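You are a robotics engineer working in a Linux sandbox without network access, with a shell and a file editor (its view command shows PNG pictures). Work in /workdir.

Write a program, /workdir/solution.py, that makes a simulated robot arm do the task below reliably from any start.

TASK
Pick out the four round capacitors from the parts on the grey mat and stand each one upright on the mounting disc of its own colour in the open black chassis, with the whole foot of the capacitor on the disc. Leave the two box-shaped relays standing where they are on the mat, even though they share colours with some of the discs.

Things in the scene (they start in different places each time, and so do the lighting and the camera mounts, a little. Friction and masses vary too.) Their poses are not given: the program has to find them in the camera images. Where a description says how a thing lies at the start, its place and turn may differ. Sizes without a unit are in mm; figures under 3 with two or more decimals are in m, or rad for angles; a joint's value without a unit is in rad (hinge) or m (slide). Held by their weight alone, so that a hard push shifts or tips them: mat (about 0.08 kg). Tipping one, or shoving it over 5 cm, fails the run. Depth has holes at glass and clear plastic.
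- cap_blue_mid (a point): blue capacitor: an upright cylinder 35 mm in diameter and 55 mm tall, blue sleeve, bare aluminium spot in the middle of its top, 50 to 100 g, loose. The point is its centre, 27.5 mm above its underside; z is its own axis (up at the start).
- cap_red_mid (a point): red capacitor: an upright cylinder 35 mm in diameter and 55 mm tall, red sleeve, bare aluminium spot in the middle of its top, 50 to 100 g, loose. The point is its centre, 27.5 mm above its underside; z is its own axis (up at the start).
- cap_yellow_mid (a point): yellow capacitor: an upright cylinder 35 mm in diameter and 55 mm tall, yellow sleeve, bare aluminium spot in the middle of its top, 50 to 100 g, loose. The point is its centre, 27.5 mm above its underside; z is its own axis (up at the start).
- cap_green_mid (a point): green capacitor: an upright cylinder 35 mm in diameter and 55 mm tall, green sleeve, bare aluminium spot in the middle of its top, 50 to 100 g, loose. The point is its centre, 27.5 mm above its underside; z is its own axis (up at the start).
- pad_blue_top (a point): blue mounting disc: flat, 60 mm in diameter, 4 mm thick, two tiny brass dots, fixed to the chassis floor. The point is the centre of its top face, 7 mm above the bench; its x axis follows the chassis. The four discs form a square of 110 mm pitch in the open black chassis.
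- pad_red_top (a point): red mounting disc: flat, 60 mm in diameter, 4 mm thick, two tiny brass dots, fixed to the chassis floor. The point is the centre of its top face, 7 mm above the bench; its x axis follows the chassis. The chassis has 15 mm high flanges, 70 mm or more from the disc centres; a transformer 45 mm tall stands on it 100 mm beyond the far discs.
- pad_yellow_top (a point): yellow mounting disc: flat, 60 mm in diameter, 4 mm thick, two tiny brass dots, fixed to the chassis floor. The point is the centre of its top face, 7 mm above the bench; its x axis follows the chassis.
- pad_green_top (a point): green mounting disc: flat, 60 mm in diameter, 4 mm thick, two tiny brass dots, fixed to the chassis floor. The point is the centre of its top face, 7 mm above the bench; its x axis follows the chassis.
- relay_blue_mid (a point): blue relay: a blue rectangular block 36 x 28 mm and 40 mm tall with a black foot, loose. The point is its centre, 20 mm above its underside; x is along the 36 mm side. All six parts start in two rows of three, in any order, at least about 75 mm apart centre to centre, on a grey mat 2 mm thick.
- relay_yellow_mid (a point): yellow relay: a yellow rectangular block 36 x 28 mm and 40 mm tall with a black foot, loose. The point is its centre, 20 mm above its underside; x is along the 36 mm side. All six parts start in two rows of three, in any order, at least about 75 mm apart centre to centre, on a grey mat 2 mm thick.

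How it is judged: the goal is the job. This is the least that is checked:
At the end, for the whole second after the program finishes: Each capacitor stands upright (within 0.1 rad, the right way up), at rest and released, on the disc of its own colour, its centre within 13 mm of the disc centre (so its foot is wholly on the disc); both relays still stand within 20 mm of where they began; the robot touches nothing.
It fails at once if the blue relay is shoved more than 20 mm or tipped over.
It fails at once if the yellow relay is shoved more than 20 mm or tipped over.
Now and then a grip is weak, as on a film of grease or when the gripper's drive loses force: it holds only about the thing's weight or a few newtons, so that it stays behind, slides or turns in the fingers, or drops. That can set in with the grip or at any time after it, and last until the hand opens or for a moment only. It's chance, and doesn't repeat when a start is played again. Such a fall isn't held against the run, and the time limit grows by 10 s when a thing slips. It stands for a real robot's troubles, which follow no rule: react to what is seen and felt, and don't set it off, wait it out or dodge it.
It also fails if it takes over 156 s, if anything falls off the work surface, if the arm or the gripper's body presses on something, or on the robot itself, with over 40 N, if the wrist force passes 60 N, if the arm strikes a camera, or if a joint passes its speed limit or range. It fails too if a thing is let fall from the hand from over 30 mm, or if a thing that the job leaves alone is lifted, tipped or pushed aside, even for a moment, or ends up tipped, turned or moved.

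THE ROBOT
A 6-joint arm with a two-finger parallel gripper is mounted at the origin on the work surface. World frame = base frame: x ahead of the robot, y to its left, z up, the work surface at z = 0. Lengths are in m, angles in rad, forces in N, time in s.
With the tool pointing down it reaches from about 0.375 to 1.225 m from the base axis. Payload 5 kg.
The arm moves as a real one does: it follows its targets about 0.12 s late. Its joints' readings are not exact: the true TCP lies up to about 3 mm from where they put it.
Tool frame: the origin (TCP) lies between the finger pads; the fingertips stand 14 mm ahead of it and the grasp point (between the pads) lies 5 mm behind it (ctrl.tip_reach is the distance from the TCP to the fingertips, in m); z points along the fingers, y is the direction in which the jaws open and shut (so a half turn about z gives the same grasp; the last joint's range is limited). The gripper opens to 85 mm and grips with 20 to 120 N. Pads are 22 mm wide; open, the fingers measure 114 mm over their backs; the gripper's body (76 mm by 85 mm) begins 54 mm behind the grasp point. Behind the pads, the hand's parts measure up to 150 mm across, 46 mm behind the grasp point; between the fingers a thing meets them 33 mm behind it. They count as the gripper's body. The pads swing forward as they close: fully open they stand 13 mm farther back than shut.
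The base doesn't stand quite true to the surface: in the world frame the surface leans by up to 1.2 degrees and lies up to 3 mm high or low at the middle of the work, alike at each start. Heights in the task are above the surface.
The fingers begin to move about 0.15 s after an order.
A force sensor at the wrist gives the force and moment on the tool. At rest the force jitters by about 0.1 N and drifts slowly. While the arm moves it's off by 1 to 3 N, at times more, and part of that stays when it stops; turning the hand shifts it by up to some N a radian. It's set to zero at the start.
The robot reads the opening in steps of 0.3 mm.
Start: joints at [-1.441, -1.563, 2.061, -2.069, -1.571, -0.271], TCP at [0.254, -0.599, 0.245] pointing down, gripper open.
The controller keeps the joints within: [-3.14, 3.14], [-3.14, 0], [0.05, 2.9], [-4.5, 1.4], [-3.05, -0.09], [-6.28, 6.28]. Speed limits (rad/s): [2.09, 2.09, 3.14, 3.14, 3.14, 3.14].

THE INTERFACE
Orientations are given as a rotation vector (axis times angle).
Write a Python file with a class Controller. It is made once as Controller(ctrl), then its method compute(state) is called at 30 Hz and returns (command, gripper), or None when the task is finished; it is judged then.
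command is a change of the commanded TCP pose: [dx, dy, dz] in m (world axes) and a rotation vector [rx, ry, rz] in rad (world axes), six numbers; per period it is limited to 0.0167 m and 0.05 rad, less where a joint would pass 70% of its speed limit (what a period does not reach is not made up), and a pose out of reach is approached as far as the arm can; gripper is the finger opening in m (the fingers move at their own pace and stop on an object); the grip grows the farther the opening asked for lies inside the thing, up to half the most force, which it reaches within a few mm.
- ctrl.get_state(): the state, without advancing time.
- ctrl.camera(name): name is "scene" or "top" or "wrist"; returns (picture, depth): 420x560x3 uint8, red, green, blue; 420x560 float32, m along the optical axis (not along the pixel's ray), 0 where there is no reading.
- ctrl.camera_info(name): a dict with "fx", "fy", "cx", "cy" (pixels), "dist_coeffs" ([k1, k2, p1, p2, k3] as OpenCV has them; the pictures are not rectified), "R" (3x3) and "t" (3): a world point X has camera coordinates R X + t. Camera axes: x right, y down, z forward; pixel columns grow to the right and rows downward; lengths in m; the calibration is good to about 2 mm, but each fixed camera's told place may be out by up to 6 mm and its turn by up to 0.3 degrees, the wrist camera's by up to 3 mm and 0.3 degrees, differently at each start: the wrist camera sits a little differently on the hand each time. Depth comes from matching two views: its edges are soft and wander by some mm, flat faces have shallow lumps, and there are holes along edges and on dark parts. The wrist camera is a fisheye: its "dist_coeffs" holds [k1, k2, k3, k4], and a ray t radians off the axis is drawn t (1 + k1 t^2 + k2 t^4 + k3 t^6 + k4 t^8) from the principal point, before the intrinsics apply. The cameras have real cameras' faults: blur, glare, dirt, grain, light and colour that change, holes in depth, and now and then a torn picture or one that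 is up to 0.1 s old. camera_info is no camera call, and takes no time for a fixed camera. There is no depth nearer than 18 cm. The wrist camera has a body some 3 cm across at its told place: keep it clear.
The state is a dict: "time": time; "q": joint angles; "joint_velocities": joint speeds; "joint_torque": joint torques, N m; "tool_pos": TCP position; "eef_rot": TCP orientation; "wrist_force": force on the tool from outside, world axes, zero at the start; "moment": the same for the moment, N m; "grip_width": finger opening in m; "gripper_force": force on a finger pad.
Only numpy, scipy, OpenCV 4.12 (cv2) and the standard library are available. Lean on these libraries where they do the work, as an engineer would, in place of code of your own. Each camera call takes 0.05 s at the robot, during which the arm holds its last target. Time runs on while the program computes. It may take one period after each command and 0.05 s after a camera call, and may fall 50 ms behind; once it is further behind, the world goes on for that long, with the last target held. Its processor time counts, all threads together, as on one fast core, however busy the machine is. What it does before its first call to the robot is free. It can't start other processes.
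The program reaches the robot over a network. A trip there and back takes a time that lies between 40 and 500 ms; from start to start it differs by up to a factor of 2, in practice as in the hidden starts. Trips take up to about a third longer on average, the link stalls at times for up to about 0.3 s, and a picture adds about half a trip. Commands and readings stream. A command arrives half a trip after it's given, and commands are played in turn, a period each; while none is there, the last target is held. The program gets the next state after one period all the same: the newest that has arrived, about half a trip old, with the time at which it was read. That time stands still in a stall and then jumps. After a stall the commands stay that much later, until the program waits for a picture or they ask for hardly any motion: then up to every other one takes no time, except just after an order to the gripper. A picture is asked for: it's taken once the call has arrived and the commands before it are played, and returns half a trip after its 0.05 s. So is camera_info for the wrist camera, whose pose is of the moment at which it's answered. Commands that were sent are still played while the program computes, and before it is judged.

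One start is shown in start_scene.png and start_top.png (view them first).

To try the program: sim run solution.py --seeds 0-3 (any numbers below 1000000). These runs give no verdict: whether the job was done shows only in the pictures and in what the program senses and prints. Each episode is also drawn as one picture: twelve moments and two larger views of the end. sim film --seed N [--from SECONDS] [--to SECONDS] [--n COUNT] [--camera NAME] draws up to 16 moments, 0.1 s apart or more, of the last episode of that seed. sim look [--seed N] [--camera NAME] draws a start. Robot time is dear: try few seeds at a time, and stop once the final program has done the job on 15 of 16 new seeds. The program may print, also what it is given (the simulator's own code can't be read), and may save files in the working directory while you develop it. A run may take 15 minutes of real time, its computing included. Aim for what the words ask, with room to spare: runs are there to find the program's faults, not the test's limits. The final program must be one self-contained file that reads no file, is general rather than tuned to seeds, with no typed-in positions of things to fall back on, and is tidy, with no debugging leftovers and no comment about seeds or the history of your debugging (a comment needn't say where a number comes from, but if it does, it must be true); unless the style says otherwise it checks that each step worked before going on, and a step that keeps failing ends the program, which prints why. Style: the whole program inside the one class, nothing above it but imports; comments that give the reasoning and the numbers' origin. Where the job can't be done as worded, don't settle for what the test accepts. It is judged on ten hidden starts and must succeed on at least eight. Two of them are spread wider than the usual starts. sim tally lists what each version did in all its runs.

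View /workdir/start_scene.png

View /workdir/start_top.png

```bash
cd /workdir; ls -la; sim --help; sim run --help; sim film --help; sim look --help; nproc; python3 -V
```

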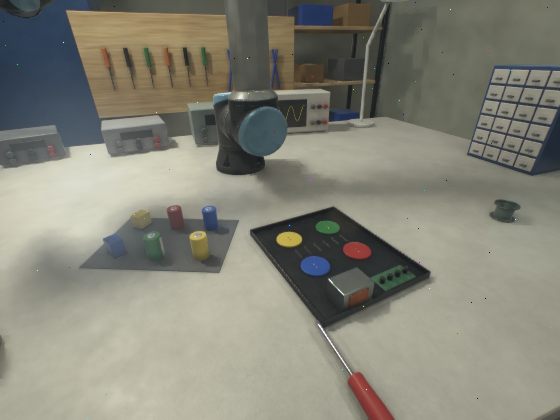

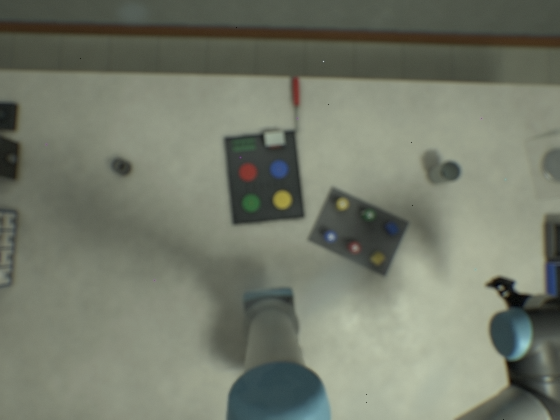

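```text
total 476
drwxr-xr-x  3 agent agent   4096 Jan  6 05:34 .
drwxr-xr-x 23 root  root    4096 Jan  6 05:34 ..
drwxr-xr-x  2 agent agent   4096 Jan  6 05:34 pics
-rw-r--r--  1 agent agent 242422 Jan  1  1970 start_scene.png
-rw-r--r--  1 agent agent 228969 Jan  1  1970 start_top.png
usage: sim [-h] {run,look,film,tally} ...

positional arguments:
  {run,look,film,tally}

options:
  -h, --help            show this help message and exit
usage: sim run [-h] [--seeds SEEDS] [--film] program

positional arguments:
  program

options:
  -h, --help     show this help message and exit
  --seeds SEEDS
  --film
usage: sim film [-h] [--seed SEED] [--from START] [--to STOP] [--n N]
                [--camera CAMERA]

options:
  -h, --help       show this help message and exit
  --seed SEED
  --from START
  --to STOP
  --n N
  --camera CAMERA
usage: sim look [-h] [--seed SEED] [--camera CAMERA]

options:
  -h, --help       show this help message and exit
  --seed SEED
  --camera CAMERA
4
Python 3.13.15
```

```bash
cd /workdir; for s in 1 2 3 4 5 6; do sim look --seed $s --camera top; sim look --seed $s --camera scene; done; sim look --seed 1 --camera wrist; ls pics; python3 -c "import cv2,scipy,numpy;print(cv2.__version__,scipy.__version__,numpy.__version__)"; pip list 2>/dev/null
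```

```text
picture: /workdir/pics/look_1.png
picture: /workdir/pics/look_2.png
picture: /workdir/pics/look_3.png
picture: /workdir/pics/look_4.png
picture: /workdir/pics/look_5.png
picture: /workdir/pics/look_6.png
picture: /workdir/pics/look_7.png
picture: /workdir/pics/look_8.png
picture: /workdir/pics/look_9.png
picture: /workdir/pics/look_10.png
picture: /workdir/pics/look_11.png
picture: /workdir/pics/look_12.png
picture: /workdir/pics/look_13.png
look_1.png
look_10.png
look_11.png
look_12.png
look_13.png
look_2.png
look_3.png
look_4.png
look_5.png
look_6.png
look_7.png
look_8.png
look_9.png
4.12.0 1.16.1 2.3.5
```

```bash
cd /workdir; python3 -c "
import cv2,numpy as np
im=[cv2.imread(f'pics/look_{i}.png') for i in range(1,14)]
print([i.shape for i in im])
cv2.imwrite('m1.png',np.vstack([np.hstack(im[0:6:2]),np.hstack(im[1:6:2])]))
cv2.imwrite('m2.png',np.vstack([np.hstack(im[6:12:2]),np.hstack(im[7:12:2])]))
"
```

View /workdir/m1.png

View /workdir/m2.png

View /workdir/pics/look_13.png

```text
[(420, 560, 3), (420, 560, 3), (420, 560, 3), (420, 560, 3), (420, 560, 3), (420, 560, 3), (420, 560, 3), (420, 560, 3), (420, 560, 3), (420, 560, 3), (420, 560, 3), (420, 560, 3), (420, 560, 3)]
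```

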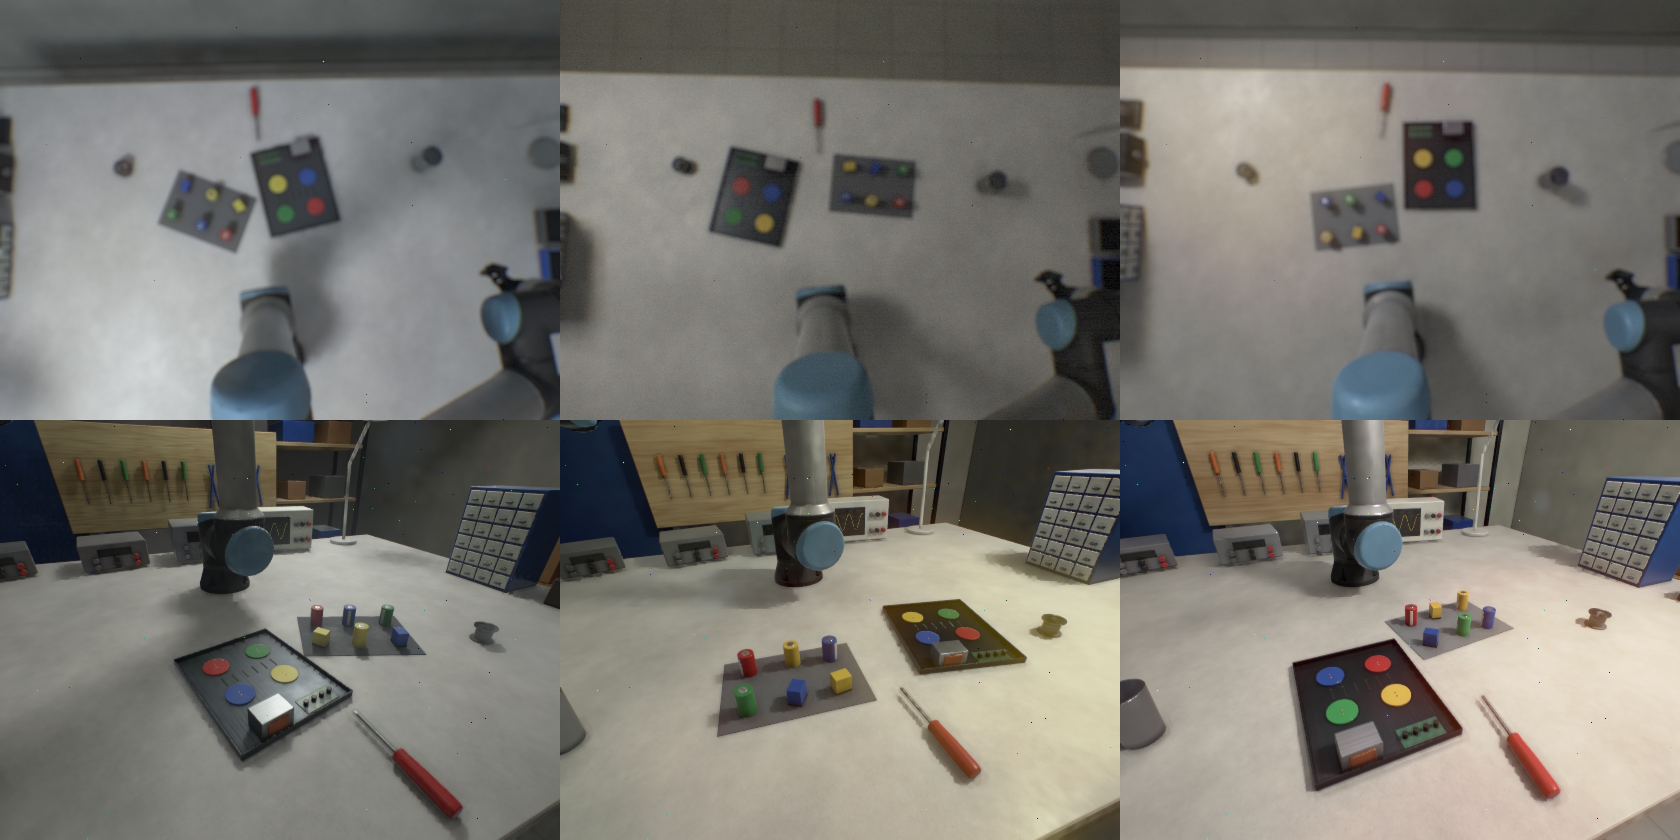

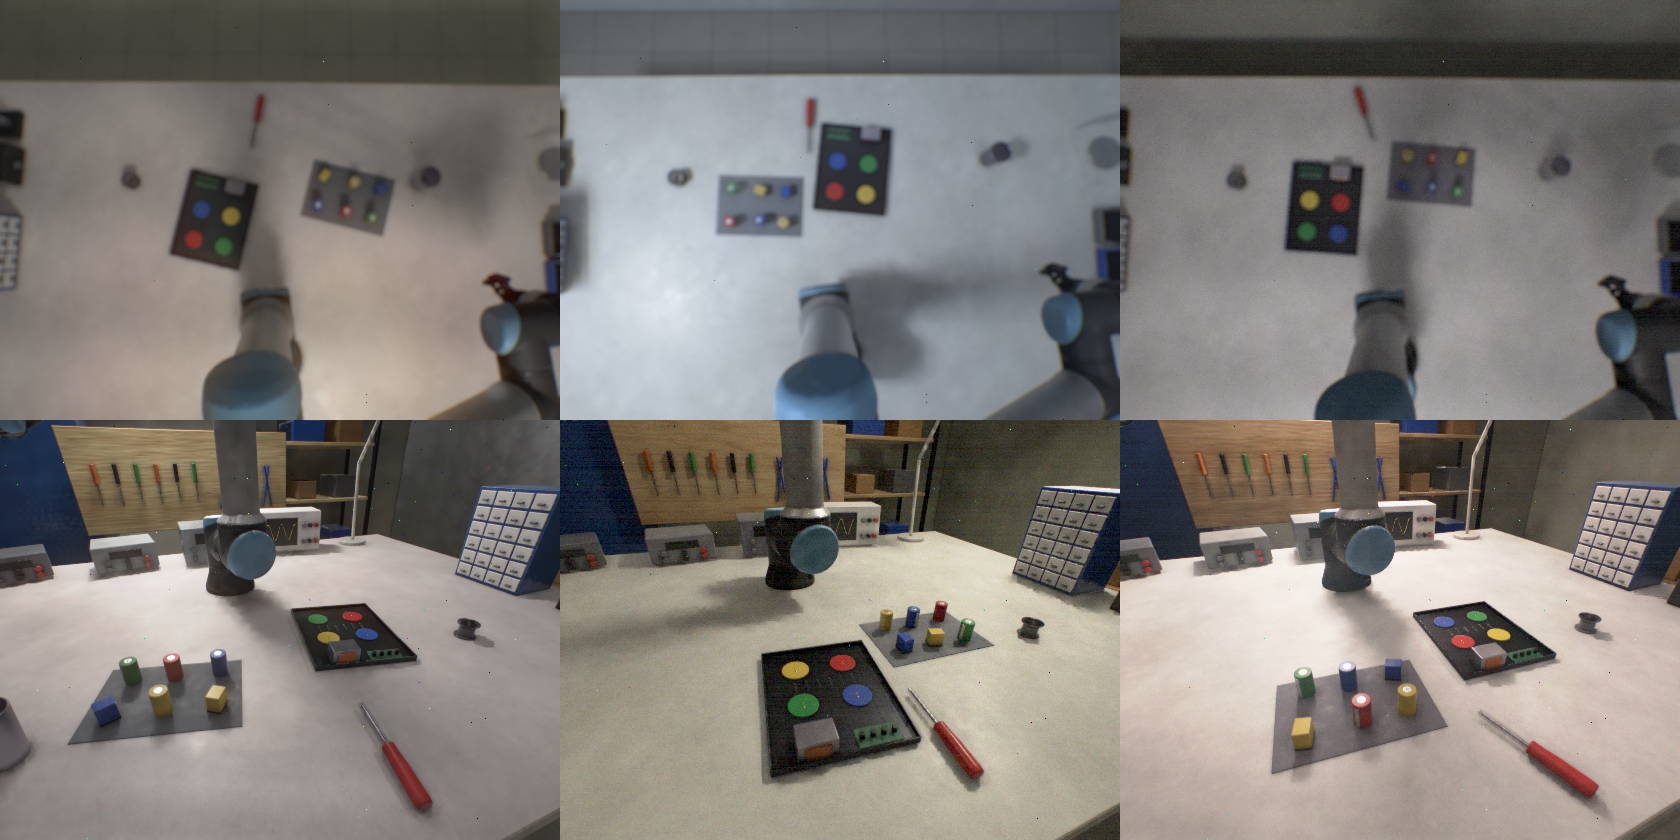

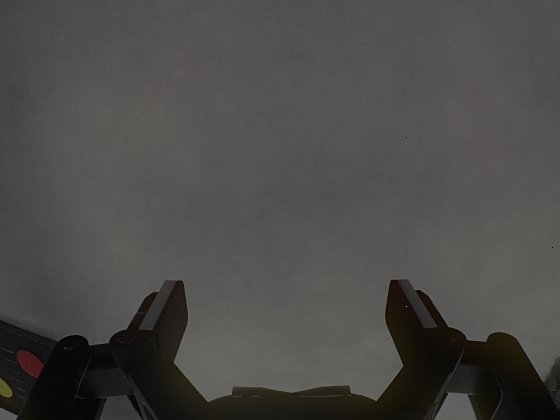

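```bash
cd /workdir; mkdir -p data; cat > probe.py <<'E'
import numpy as np, pickle, time, os
from scipy.spatial.transform import Rotation as Rot
class Controller:
    def __init__(s, ctrl):
        s.c=ctrl; s.g=s.run(); s.log=[]; s.rec=[]
    def compute(s,st):
        s.st=st; s.log.append(dict(st))
        return next(s.g,None)
    def snap(s,n):
        t0=s.c.get_state()['time']
        im,d=s.c.camera(n); t1=s.c.get_state()['time']; info=s.c.camera_info(n); st=s.c.get_state()
        print(n,t0,t1,st['time'])
        s.rec.append((n,im,d,info,st))
    def move(s,p,R,v=0.35):
        p=np.array(p); dp=p-s.p; dr=(R*s.R.inv()).as_rotvec()
        n=int(max(np.linalg.norm(dp)/v*30*1.5,np.linalg.norm(dr)/1.0*30*1.5,5))
        u=np.linspace(0,1,n+1); u=3*u*u-2*u**3
        for k in np.diff(u): yield np.r_[dp*k,dr*k],0.085
        s.p=p; s.R=R
        for i in range(25): yield np.zeros(6),0.085
        print('at',s.st['time'],s.st['tool_pos'],p,s.st['q'],s.st['wrist_force'])
    def run(s):
        np.set_printoptions(precision=4,suppress=True)
        print(s.st, s.c.tip_reach, [a for a in dir(s.c) if a[0]!='_'])
        s.p=np.array(s.st['tool_pos']); s.R=Rot.from_rotvec(s.st['eef_rot'])
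        print(s.R.as_matrix())
        for n in ['top','scene','wrist']:
            s.snap(n); print(s.rec[-1][3])
        R0=s.R
        R=Rot.from_rotvec([0,0,1.17])*R0
        yield from s.move([0.55,-0.2,0.30],R)
        s.snap('wrist')
        yield from s.move([0.6,-0.17,0.2],R)
        s.snap('wrist')
        yield from s.move([0.6,0.17,0.2],R)
        s.snap('wrist')
        yield from s.move([0.6,0.17,0.12],R)
        s.snap('wrist');s.snap('scene');s.snap('top')
        i=0
        while os.path.exists(f'data/p{i}.pkl'): i+=1
        pickle.dump((s.rec,s.log),open(f'data/p{i}.pkl','wb'))
E
sim run probe.py --seeds 1-2; ls data
```

```text
seed 1: ran (11.55 s)
  peaks (forces smoothed over 0.04 s; joint_speed as a share of its limit): {'wrist_N': 2.81, 'joint_speed': 0.28}
  printed:
    {'time': 0.0, 'q': array([-1.441 , -1.5633,  2.0612, -2.0688, -1.5708, -0.271 ]), 'joint_velocities': array([-0.0007,  0.0008, -0.0017, -0.0013,  0.0046,  0.0022]), 'joint_torque': array([  0.2567, -41.9734, -41.5836,  -4.1402,   0.0305,   0.0097]), 'tool_pos': array([ 0.2536, -0.5985,  0.2453]), 'eef_rot': array([ 2.6191, -1.7348,  0.0001]), 'wrist_force': array([0., 0., 0.]), 'moment': array([0.0114, 0.0076, 0.0043]), 'gripper_force': 0.0, 'grip_width': 0.08528} 0.014 ['MotionError', 'camera', 'camera_info', 'get_state', 'tip_reach']
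    [[ 0.3901 -0.9208  0.    ]
     [-0.9208 -0.3901 -0.0001]
     [ 0.0001  0.     -1.    ]]
    top 0.0 0.1583 0.1583
    {'fx': 344.45250000000004, 'fy': 343.56, 'cx': 272.12375, 'cy': 211.46875, 'dist_coeffs': array([-0.0514,  0.0538, -0.0002,  0.0007, -0.0175]), 'R': array([[-0.0201, -0.9998, -0.0053],
           [-0.9955,  0.0205, -0.092 ],
           [ 0.0921,  0.0034, -0.9957]]), 't': array([0.0219, 0.4975, 1.1711])}
    scene 0.1583 0.3417 0.3417
    {'fx': 288.3222222222222, 'fy': 288.3222222222222, 'cx': 279.5, 'cy': 209.5, 'dist_coeffs': array([-0.0091,  0.0116,  0.    ,  0.    ,  0.    ]), 'R': array([[ 0.3964,  0.918 ,  0.0076],
           [ 0.4443, -0.1846, -0.8767],
           [-0.8034,  0.3509, -0.481 ]]), 't': array([-0.2118, -0.1758,  1.1211])}
    wrist 0.3417 0.5333 0.675
    {'fx': 366.8875, 'fy': 366.625, 'cx': 279.5, 'cy': 209.5, 'dist_coeffs': array([-0.012,  0.   ,  0.   ,  0.   ]), 'R': array([[-0.9208, -0.39  , -0.0007],
           [-0.3702,  0.8735,  0.3162],
           [-0.1227,  0.2914, -0.9487]]), 't': array([0.0051, 0.5761, 0.5847])}
    at 3.65 [ 0.55 -0.2   0.3 ] [ 0.55 -0.2   0.3 ] [-0.6506 -1.7211  2.0999 -1.9496 -1.5708 -0.6507] [ 0.2324  0.6928 -0.0306]
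    wrist 3.65 3.8667 3.9833
    at 5.2917 [ 0.6  -0.17  0.2 ] [ 0.6  -0.17  0.2 ] [-0.5589 -1.5633  2.154  -2.1617 -1.5708 -0.5589] [0.2096 0.6168 0.2637]
    wrist 5.2917 5.5083 5.6333
    at 7.9 [0.6  0.17 0.2 ] [0.6  0.17 0.2 ] [-0.0067 -1.5633  2.1541 -2.1617 -1.5708 -0.0066] [0.0321 0.4871 0.0925]
    wrist 7.9 8.1167 8.2417
    at 9.4167 [0.6  0.17 0.12] [0.6  0.17 0.12] [-0.0067 -1.4629  2.2256 -2.3336 -1.5709 -0.0066] [0.199  0.6061 0.0842]
    wrist 9.4167 9.6333 9.7417
    scene 9.7417 9.9833 9.9833
    top 9.9833 10.1833 10.1833
seed 2: ran (12.41 s)
  peaks (forces smoothed over 0.04 s; joint_speed as a share of its limit): {'wrist_N': 3.07, 'joint_speed': 0.28}
  printed:
    {'time': 0.0, 'q': array([-1.441 , -1.5633,  2.0612, -2.0688, -1.5708, -0.271 ]), 'joint_velocities': array([-0.001 , -0.001 ,  0.0026, -0.0001,  0.0032, -0.0024]), 'joint_torque': array([  0.2545, -41.9825, -41.5891,  -4.1419,   0.02  ,  -0.0074]), 'tool_pos': array([ 0.2536, -0.5985,  0.2453]), 'eef_rot': array([ 2.6191, -1.7347,  0.0001]), 'wrist_force': array([0., 0., 0.]), 'moment': array([-0.0002,  0.0017,  0.0012]), 'gripper_force': 0.0, 'grip_width': 0.08528} 0.014 ['MotionError', 'camera', 'camera_info', 'get_state', 'tip_reach']
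    [[ 0.3902 -0.9207 -0.    ]
     [-0.9207 -0.3902 -0.0001]
     [ 0.0001  0.     -1.    ]]
    top 0.0 0.2667 0.2667
    {'fx': 344.45250000000004, 'fy': 343.56, 'cx': 272.12375, 'cy': 211.46875, 'dist_coeffs': array([-0.0514,  0.0538, -0.0002,  0.0007, -0.0175]), 'R': array([[ 0.0148, -0.9996,  0.0233],
           [-0.996 , -0.0168, -0.0872],
           [ 0.0876, -0.0219, -0.9959]]), 't': array([-0.0096,  0.5043,  1.1779])}
    scene 0.2667 0.5333 0.5333
    {'fx': 288.3222222222222, 'fy': 288.3222222222222, 'cx': 279.5, 'cy': 209.5, 'dist_coeffs': array([-0.0091,  0.0116,  0.    ,  0.    ,  0.    ]), 'R': array([[ 0.3384,  0.9408, -0.0205],
           [ 0.4791, -0.191 , -0.8567],
           [-0.8099,  0.2801, -0.5154]]), 't': array([-0.1651, -0.2042,  1.1431])}
    wrist 0.5333 0.8 0.9833
    {'fx': 366.8875, 'fy': 366.625, 'cx': 279.5, 'cy': 209.5, 'dist_coeffs': array([-0.012,  0.   ,  0.   ,  0.   ]), 'R': array([[-0.9208, -0.39  , -0.0007],
           [-0.3702,  0.8735,  0.3162],
           [-0.1227,  0.2914, -0.9487]]), 't': array([0.0051, 0.5761, 0.5847])}
    at 3.9417 [ 0.55 -0.2   0.3 ] [ 0.55 -0.2   0.3 ] [-0.6507 -1.7211  2.0999 -1.9496 -1.5707 -0.6507] [ 0.324  -0.0596  0.1491]
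    wrist 3.9417 4.2333 4.4083
    at 5.7167 [ 0.6  -0.17  0.2 ] [ 0.6  -0.17  0.2 ] [-0.5589 -1.5633  2.1541 -2.1616 -1.5708 -0.5589] [-0.2597  0.079   0.1801]
    wrist 5.7167 5.9917 6.1417
    at 8.3917 [0.6  0.17 0.2 ] [0.6  0.17 0.2 ] [-0.0067 -1.5633  2.1541 -2.1616 -1.5708 -0.0067] [ 0.1235 -0.1247  0.0238]
    wrist 8.3917 8.725 8.9
    at 10.05 [0.6  0.17 0.12] [0.6  0.17 0.12] [-0.0067 -1.4629  2.2256 -2.3336 -1.5708 -0.0067] [-0.0709  0.0015  0.2844]
    wrist 10.05 10.35 10.5
    scene 10.5 10.7583 10.7583
    top 10.7583 11.0417 11.0417
seed 1 drawn, picture: /workdir/pics/film_2_1.png
seed 2 drawn, picture: /workdir/pics/film_2_2.png
2 run
p0.pkl
p1.pkl
```

```bash
cd /workdir; cat > v.py <<'E'
import pickle,cv2,numpy as np
from scipy.spatial.transform import Rotation as Rot
np.set_printoptions(precision=4,suppress=True)
for k in (0,1):
    rec,log=pickle.load(open(f'data/p{k}.pkl','rb'))
    a=[];b=[]
    for n,im,d,info,st in rec:
        C=-info['R'].T@info['t']
        if n=='wrist':
            Rt=Rot.from_rotvec(st['eef_rot']).as_matrix()
            print(Rt.T@(C-st['tool_pos']), (info['R']@Rt).ravel())
        else: print(n,C)
    for n,im,d,info,st in rec[3:7]:
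        a.append(im[...,::-1]); b.append(cv2.applyColorMap(np.clip((d-0.18)/0.35*255,0,255).astype(np.uint8),cv2.COLORMAP_TURBO))
    cv2.imwrite(f'm{k}.png',np.vstack([np.hstack(a[1:]),np.hstack(b[1:])]))
E
python3 v.py
```

View /workdir/m0.png

View /workdir/m1.png

View /workdir/pics/film_2_1.png

```text
top [0.3993 0.0246 1.2173]
scene [ 1.0795 -0.2039  0.4108]
[ 0.0814 -0.0047 -0.1272] [-0.0002  1.      0.0008 -0.9487  0.     -0.3163 -0.3163 -0.0008  0.9487]
[ 0.0814 -0.0047 -0.1272] [-0.0002  1.      0.0007 -0.9487  0.0001 -0.3163 -0.3163 -0.0008  0.9487]
[ 0.0814 -0.0047 -0.1272] [-0.0002  1.      0.0007 -0.9487  0.     -0.3163 -0.3163 -0.0008  0.9487]
[ 0.0814 -0.0046 -0.1272] [-0.0002  1.      0.0008 -0.9487  0.     -0.3163 -0.3163 -0.0008  0.9487]
[ 0.0814 -0.0046 -0.1272] [-0.0002  1.      0.0008 -0.9486  0.     -0.3163 -0.3163 -0.0008  0.9486]
scene [ 1.0795 -0.2039  0.4108]
top [0.3993 0.0246 1.2173]
top [0.3879 0.0077 1.212 ]
scene [ 1.0628 -0.2314  0.3867]
[ 0.0814 -0.0047 -0.1272] [-0.0002  1.      0.0008 -0.9487  0.     -0.3163 -0.3163 -0.0008  0.9487]
[ 0.0814 -0.0047 -0.1272] [-0.0002  1.      0.0008 -0.9487  0.0001 -0.3163 -0.3163 -0.0008  0.9487]
[ 0.0814 -0.0046 -0.1272] [-0.0002  1.      0.0007 -0.9487  0.     -0.3163 -0.3163 -0.0008  0.9487]
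[ 0.0814 -0.0047 -0.1272] [-0.0002  1.      0.0008 -0.9487  0.     -0.3163 -0.3163 -0.0008  0.9487]
[ 0.0814 -0.0046 -0.1272] [-0.0002  1.      0.0008 -0.9487  0.     -0.3163 -0.3163 -0.0008  0.9487]
scene [ 1.0628 -0.2314  0.3867]
top [0.3879 0.0077 1.212 ]
```

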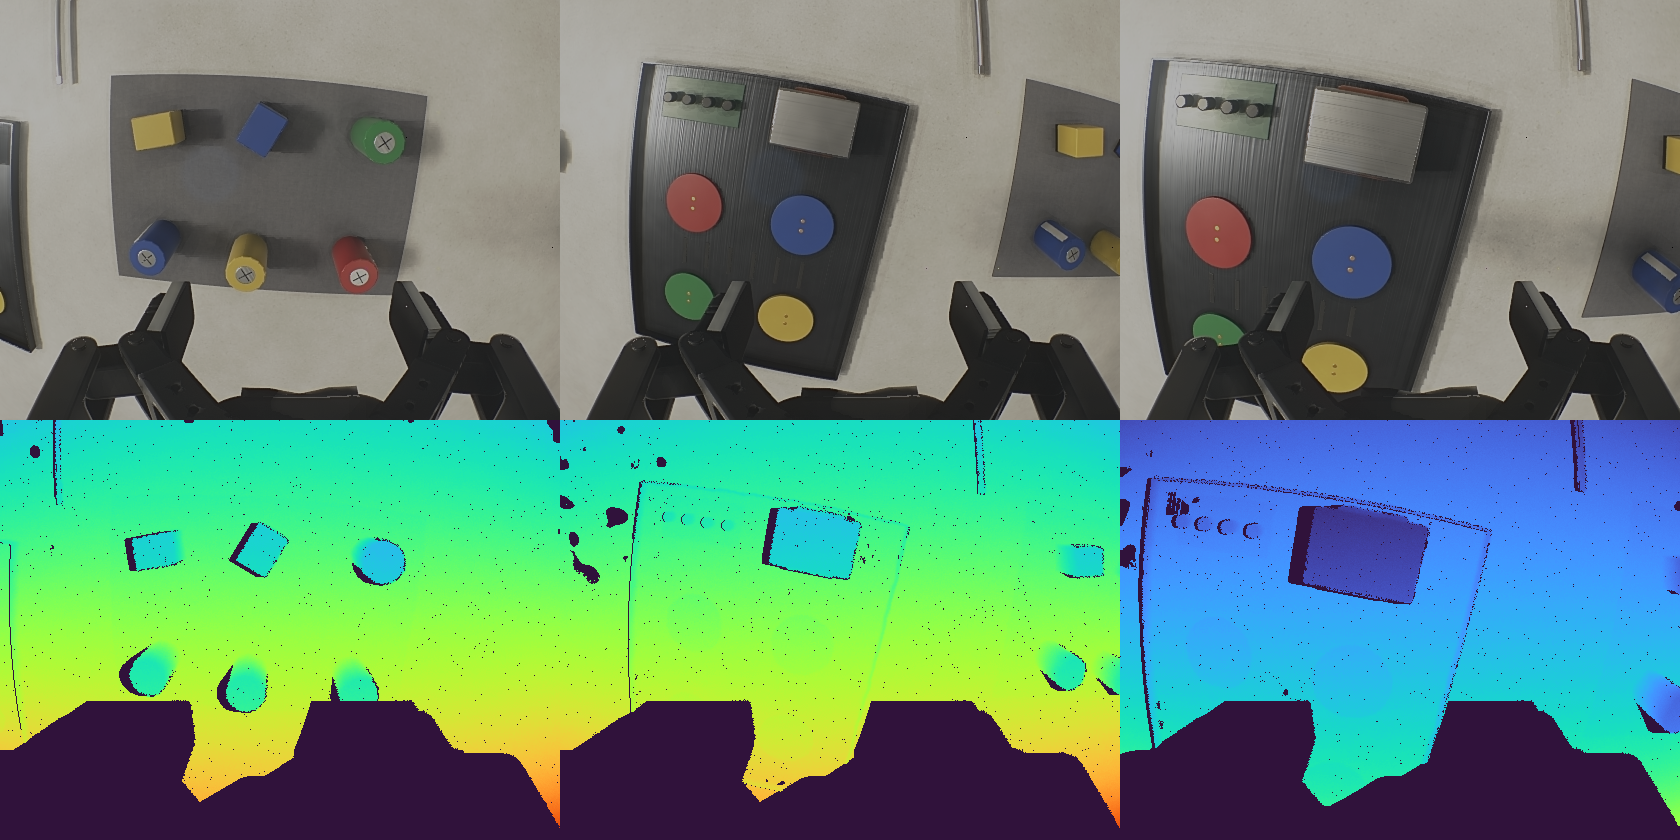

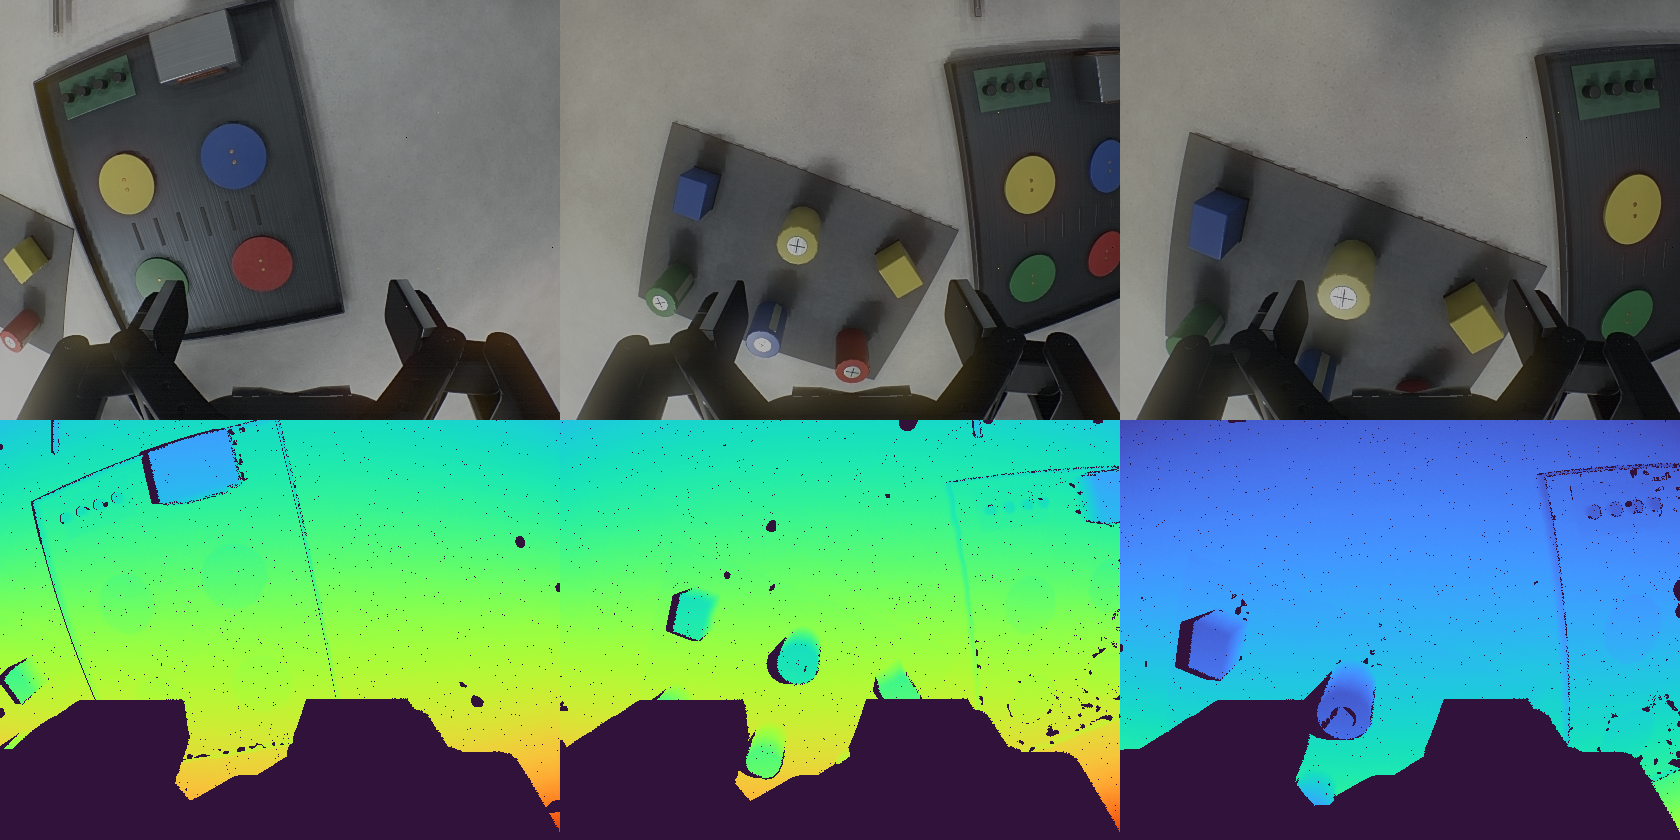

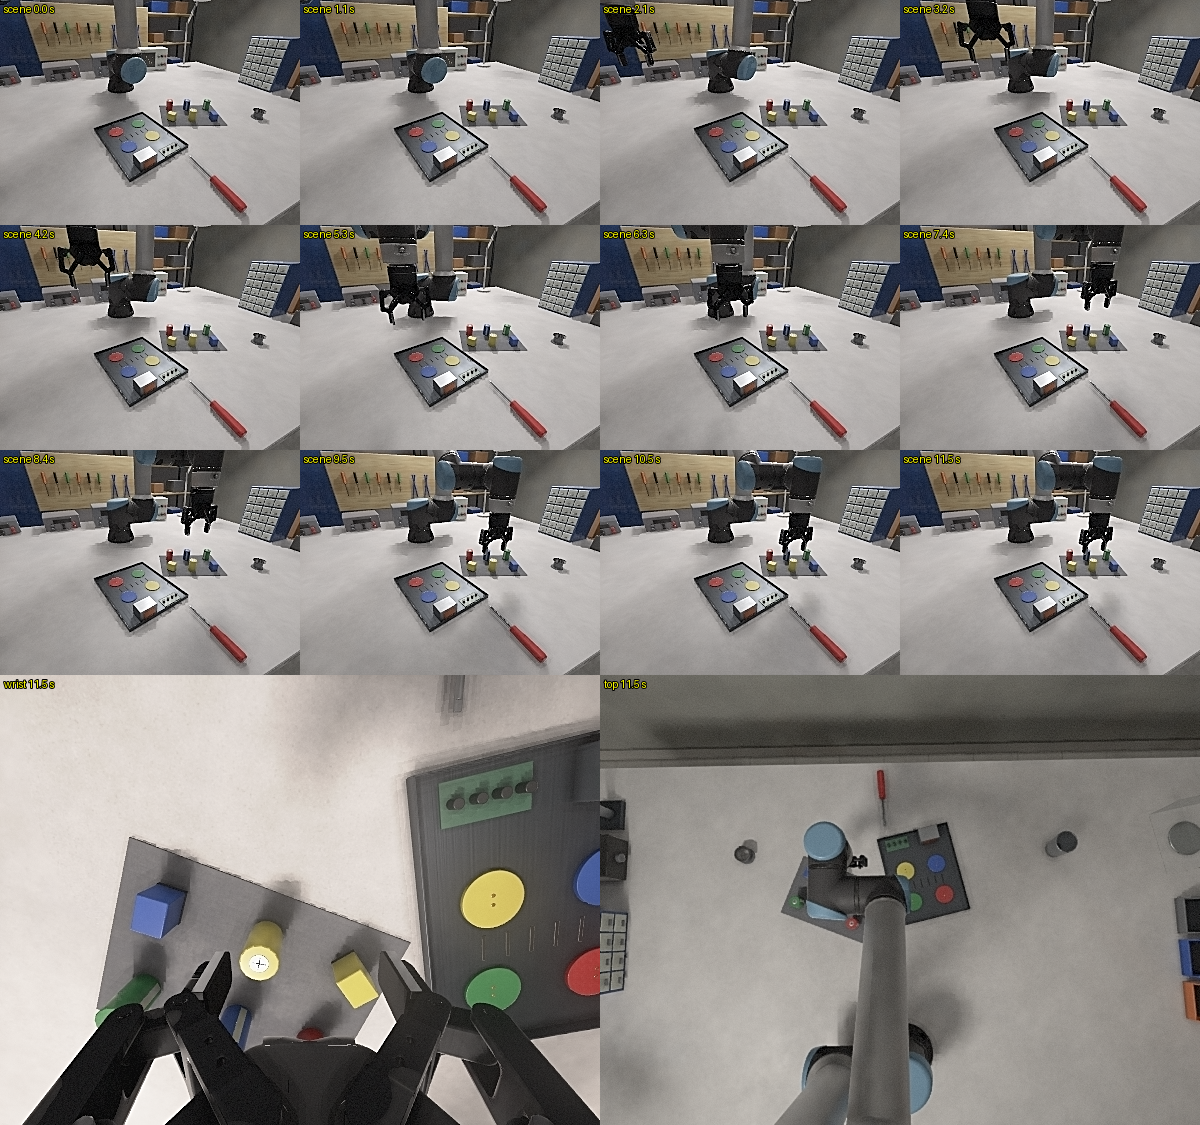

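```bash
cd /workdir; cat > v2.py <<'E'
import pickle,cv2,numpy as np
np.set_printoptions(precision=4,suppress=True)
def rays(n,i):
    K=np.array([[i['fx'],0,i['cx']],[0,i['fy'],i['cy']],[0,0,1]])
    uv=np.mgrid[0:420,0:560][::-1].transpose(1,2,0).reshape(-1,1,2).astype(np.float32)
    r=cv2.fisheye.undistortPoints(uv,K,i['dist_coeffs']) if n=='wrist' else cv2.undistortPoints(uv,K,i['dist_coeffs'])
    return np.dstack([r.reshape(420,560,2),np.ones((420,560))])
for k in (0,1):
    rec,log=pickle.load(open(f'data/p{k}.pkl','rb'))
    a=[];b=[]
    for n,im,d,info,st in [rec[j] for j in (0,1,3,4,5,6)]:
        P=(rays(n,info)*d[...,None]-info['t'])@info['R']
        Q=P[(d>0)&(abs(P[...,2])<0.03)&(P[...,0]>0.3)&(P[...,0]<0.9)&(abs(P[...,1])<0.5)][::7]
        A=np.c_[Q[:,0]-0.6,Q[:,1],np.ones(len(Q))]; m=np.ones(len(Q),bool)
        for t in (0.01,0.005,0.003,0.002,0.0015,0.0015):
            c=np.linalg.lstsq(A[m],Q[m,2],rcond=None)[0]; m=abs(A@c-Q[:,2])<t
        H=P[...,2]-c[0]*(P[...,0]-0.6)-c[1]*P[...,1]-c[2]; H[d==0]=-1
        print(n,c,m.mean(), np.median(H[(H>0.052)&(H<0.065)]))
        w=np.median(im[abs(H)<0.003],axis=0); wb=np.clip(im/w*150,0,255).astype(np.uint8)
        hsv=cv2.cvtColor(wb,cv2.COLOR_RGB2HSV)
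        col=cv2.applyColorMap(np.clip((H+0.005)/0.07*255,0,255).astype(np.uint8),cv2.COLORMAP_TURBO)
        a.append(np.vstack([wb[...,::-1],col,cv2.applyColorMap(hsv[...,1],cv2.COLORMAP_TURBO)]))
    cv2.imwrite(f'm{k}.png',np.hstack([a[0],a[2],a[3+k]]))
E
python3 v2.py
```

View /workdir/m0.png

View /workdir/m1.png

```text
top [-0.0071  0.004  -0.0011] 0.38563829787234044 0.057220411054728075
scene [-0.0101  0.0084 -0.0034] 0.7063833052017799 0.05736892058366941
wrist [-0.0128  0.0034 -0.0048] 0.7038152114900548 0.05680162898499838
wrist [-0.0158  0.0035 -0.0041] 0.7289544702707408 0.05649203559129727
wrist [-0.0224  0.0015 -0.0032] 0.5715699776209331 0.05563065335875079
wrist [-0.0258  0.0052 -0.0031] 0.6083272398812852 0.05562194324368394
top [-0.0111  0.0081 -0.0007] 0.3973561430793157 0.0557995785381193
scene [-0.0092  0.0059 -0.0042] 0.7058999700509134 0.05766495483111848
wrist [-0.0139  0.0102 -0.0021] 0.5909357010440043 0.05549444051364584
wrist [-0.0183  0.0122 -0.0008] 0.6091894903776092 nan
wrist [-0.0232 -0.0002 -0.0019] 0.6971005815942525 0.0553800284269758
wrist [-0.0254 -0.0001 -0.0018] 0.7242548265740626 0.055506213818689955
numpy/_core/fromnumeric.py:3860: RuntimeWarning: Mean of empty slice.
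  return _methods._mean(a, axis=axis, dtype=dtype,
numpy/_core/_methods.py:144: RuntimeWarning: invalid value encountered in scalar divide
  ret = ret.dtype.type(ret / rcount)
```

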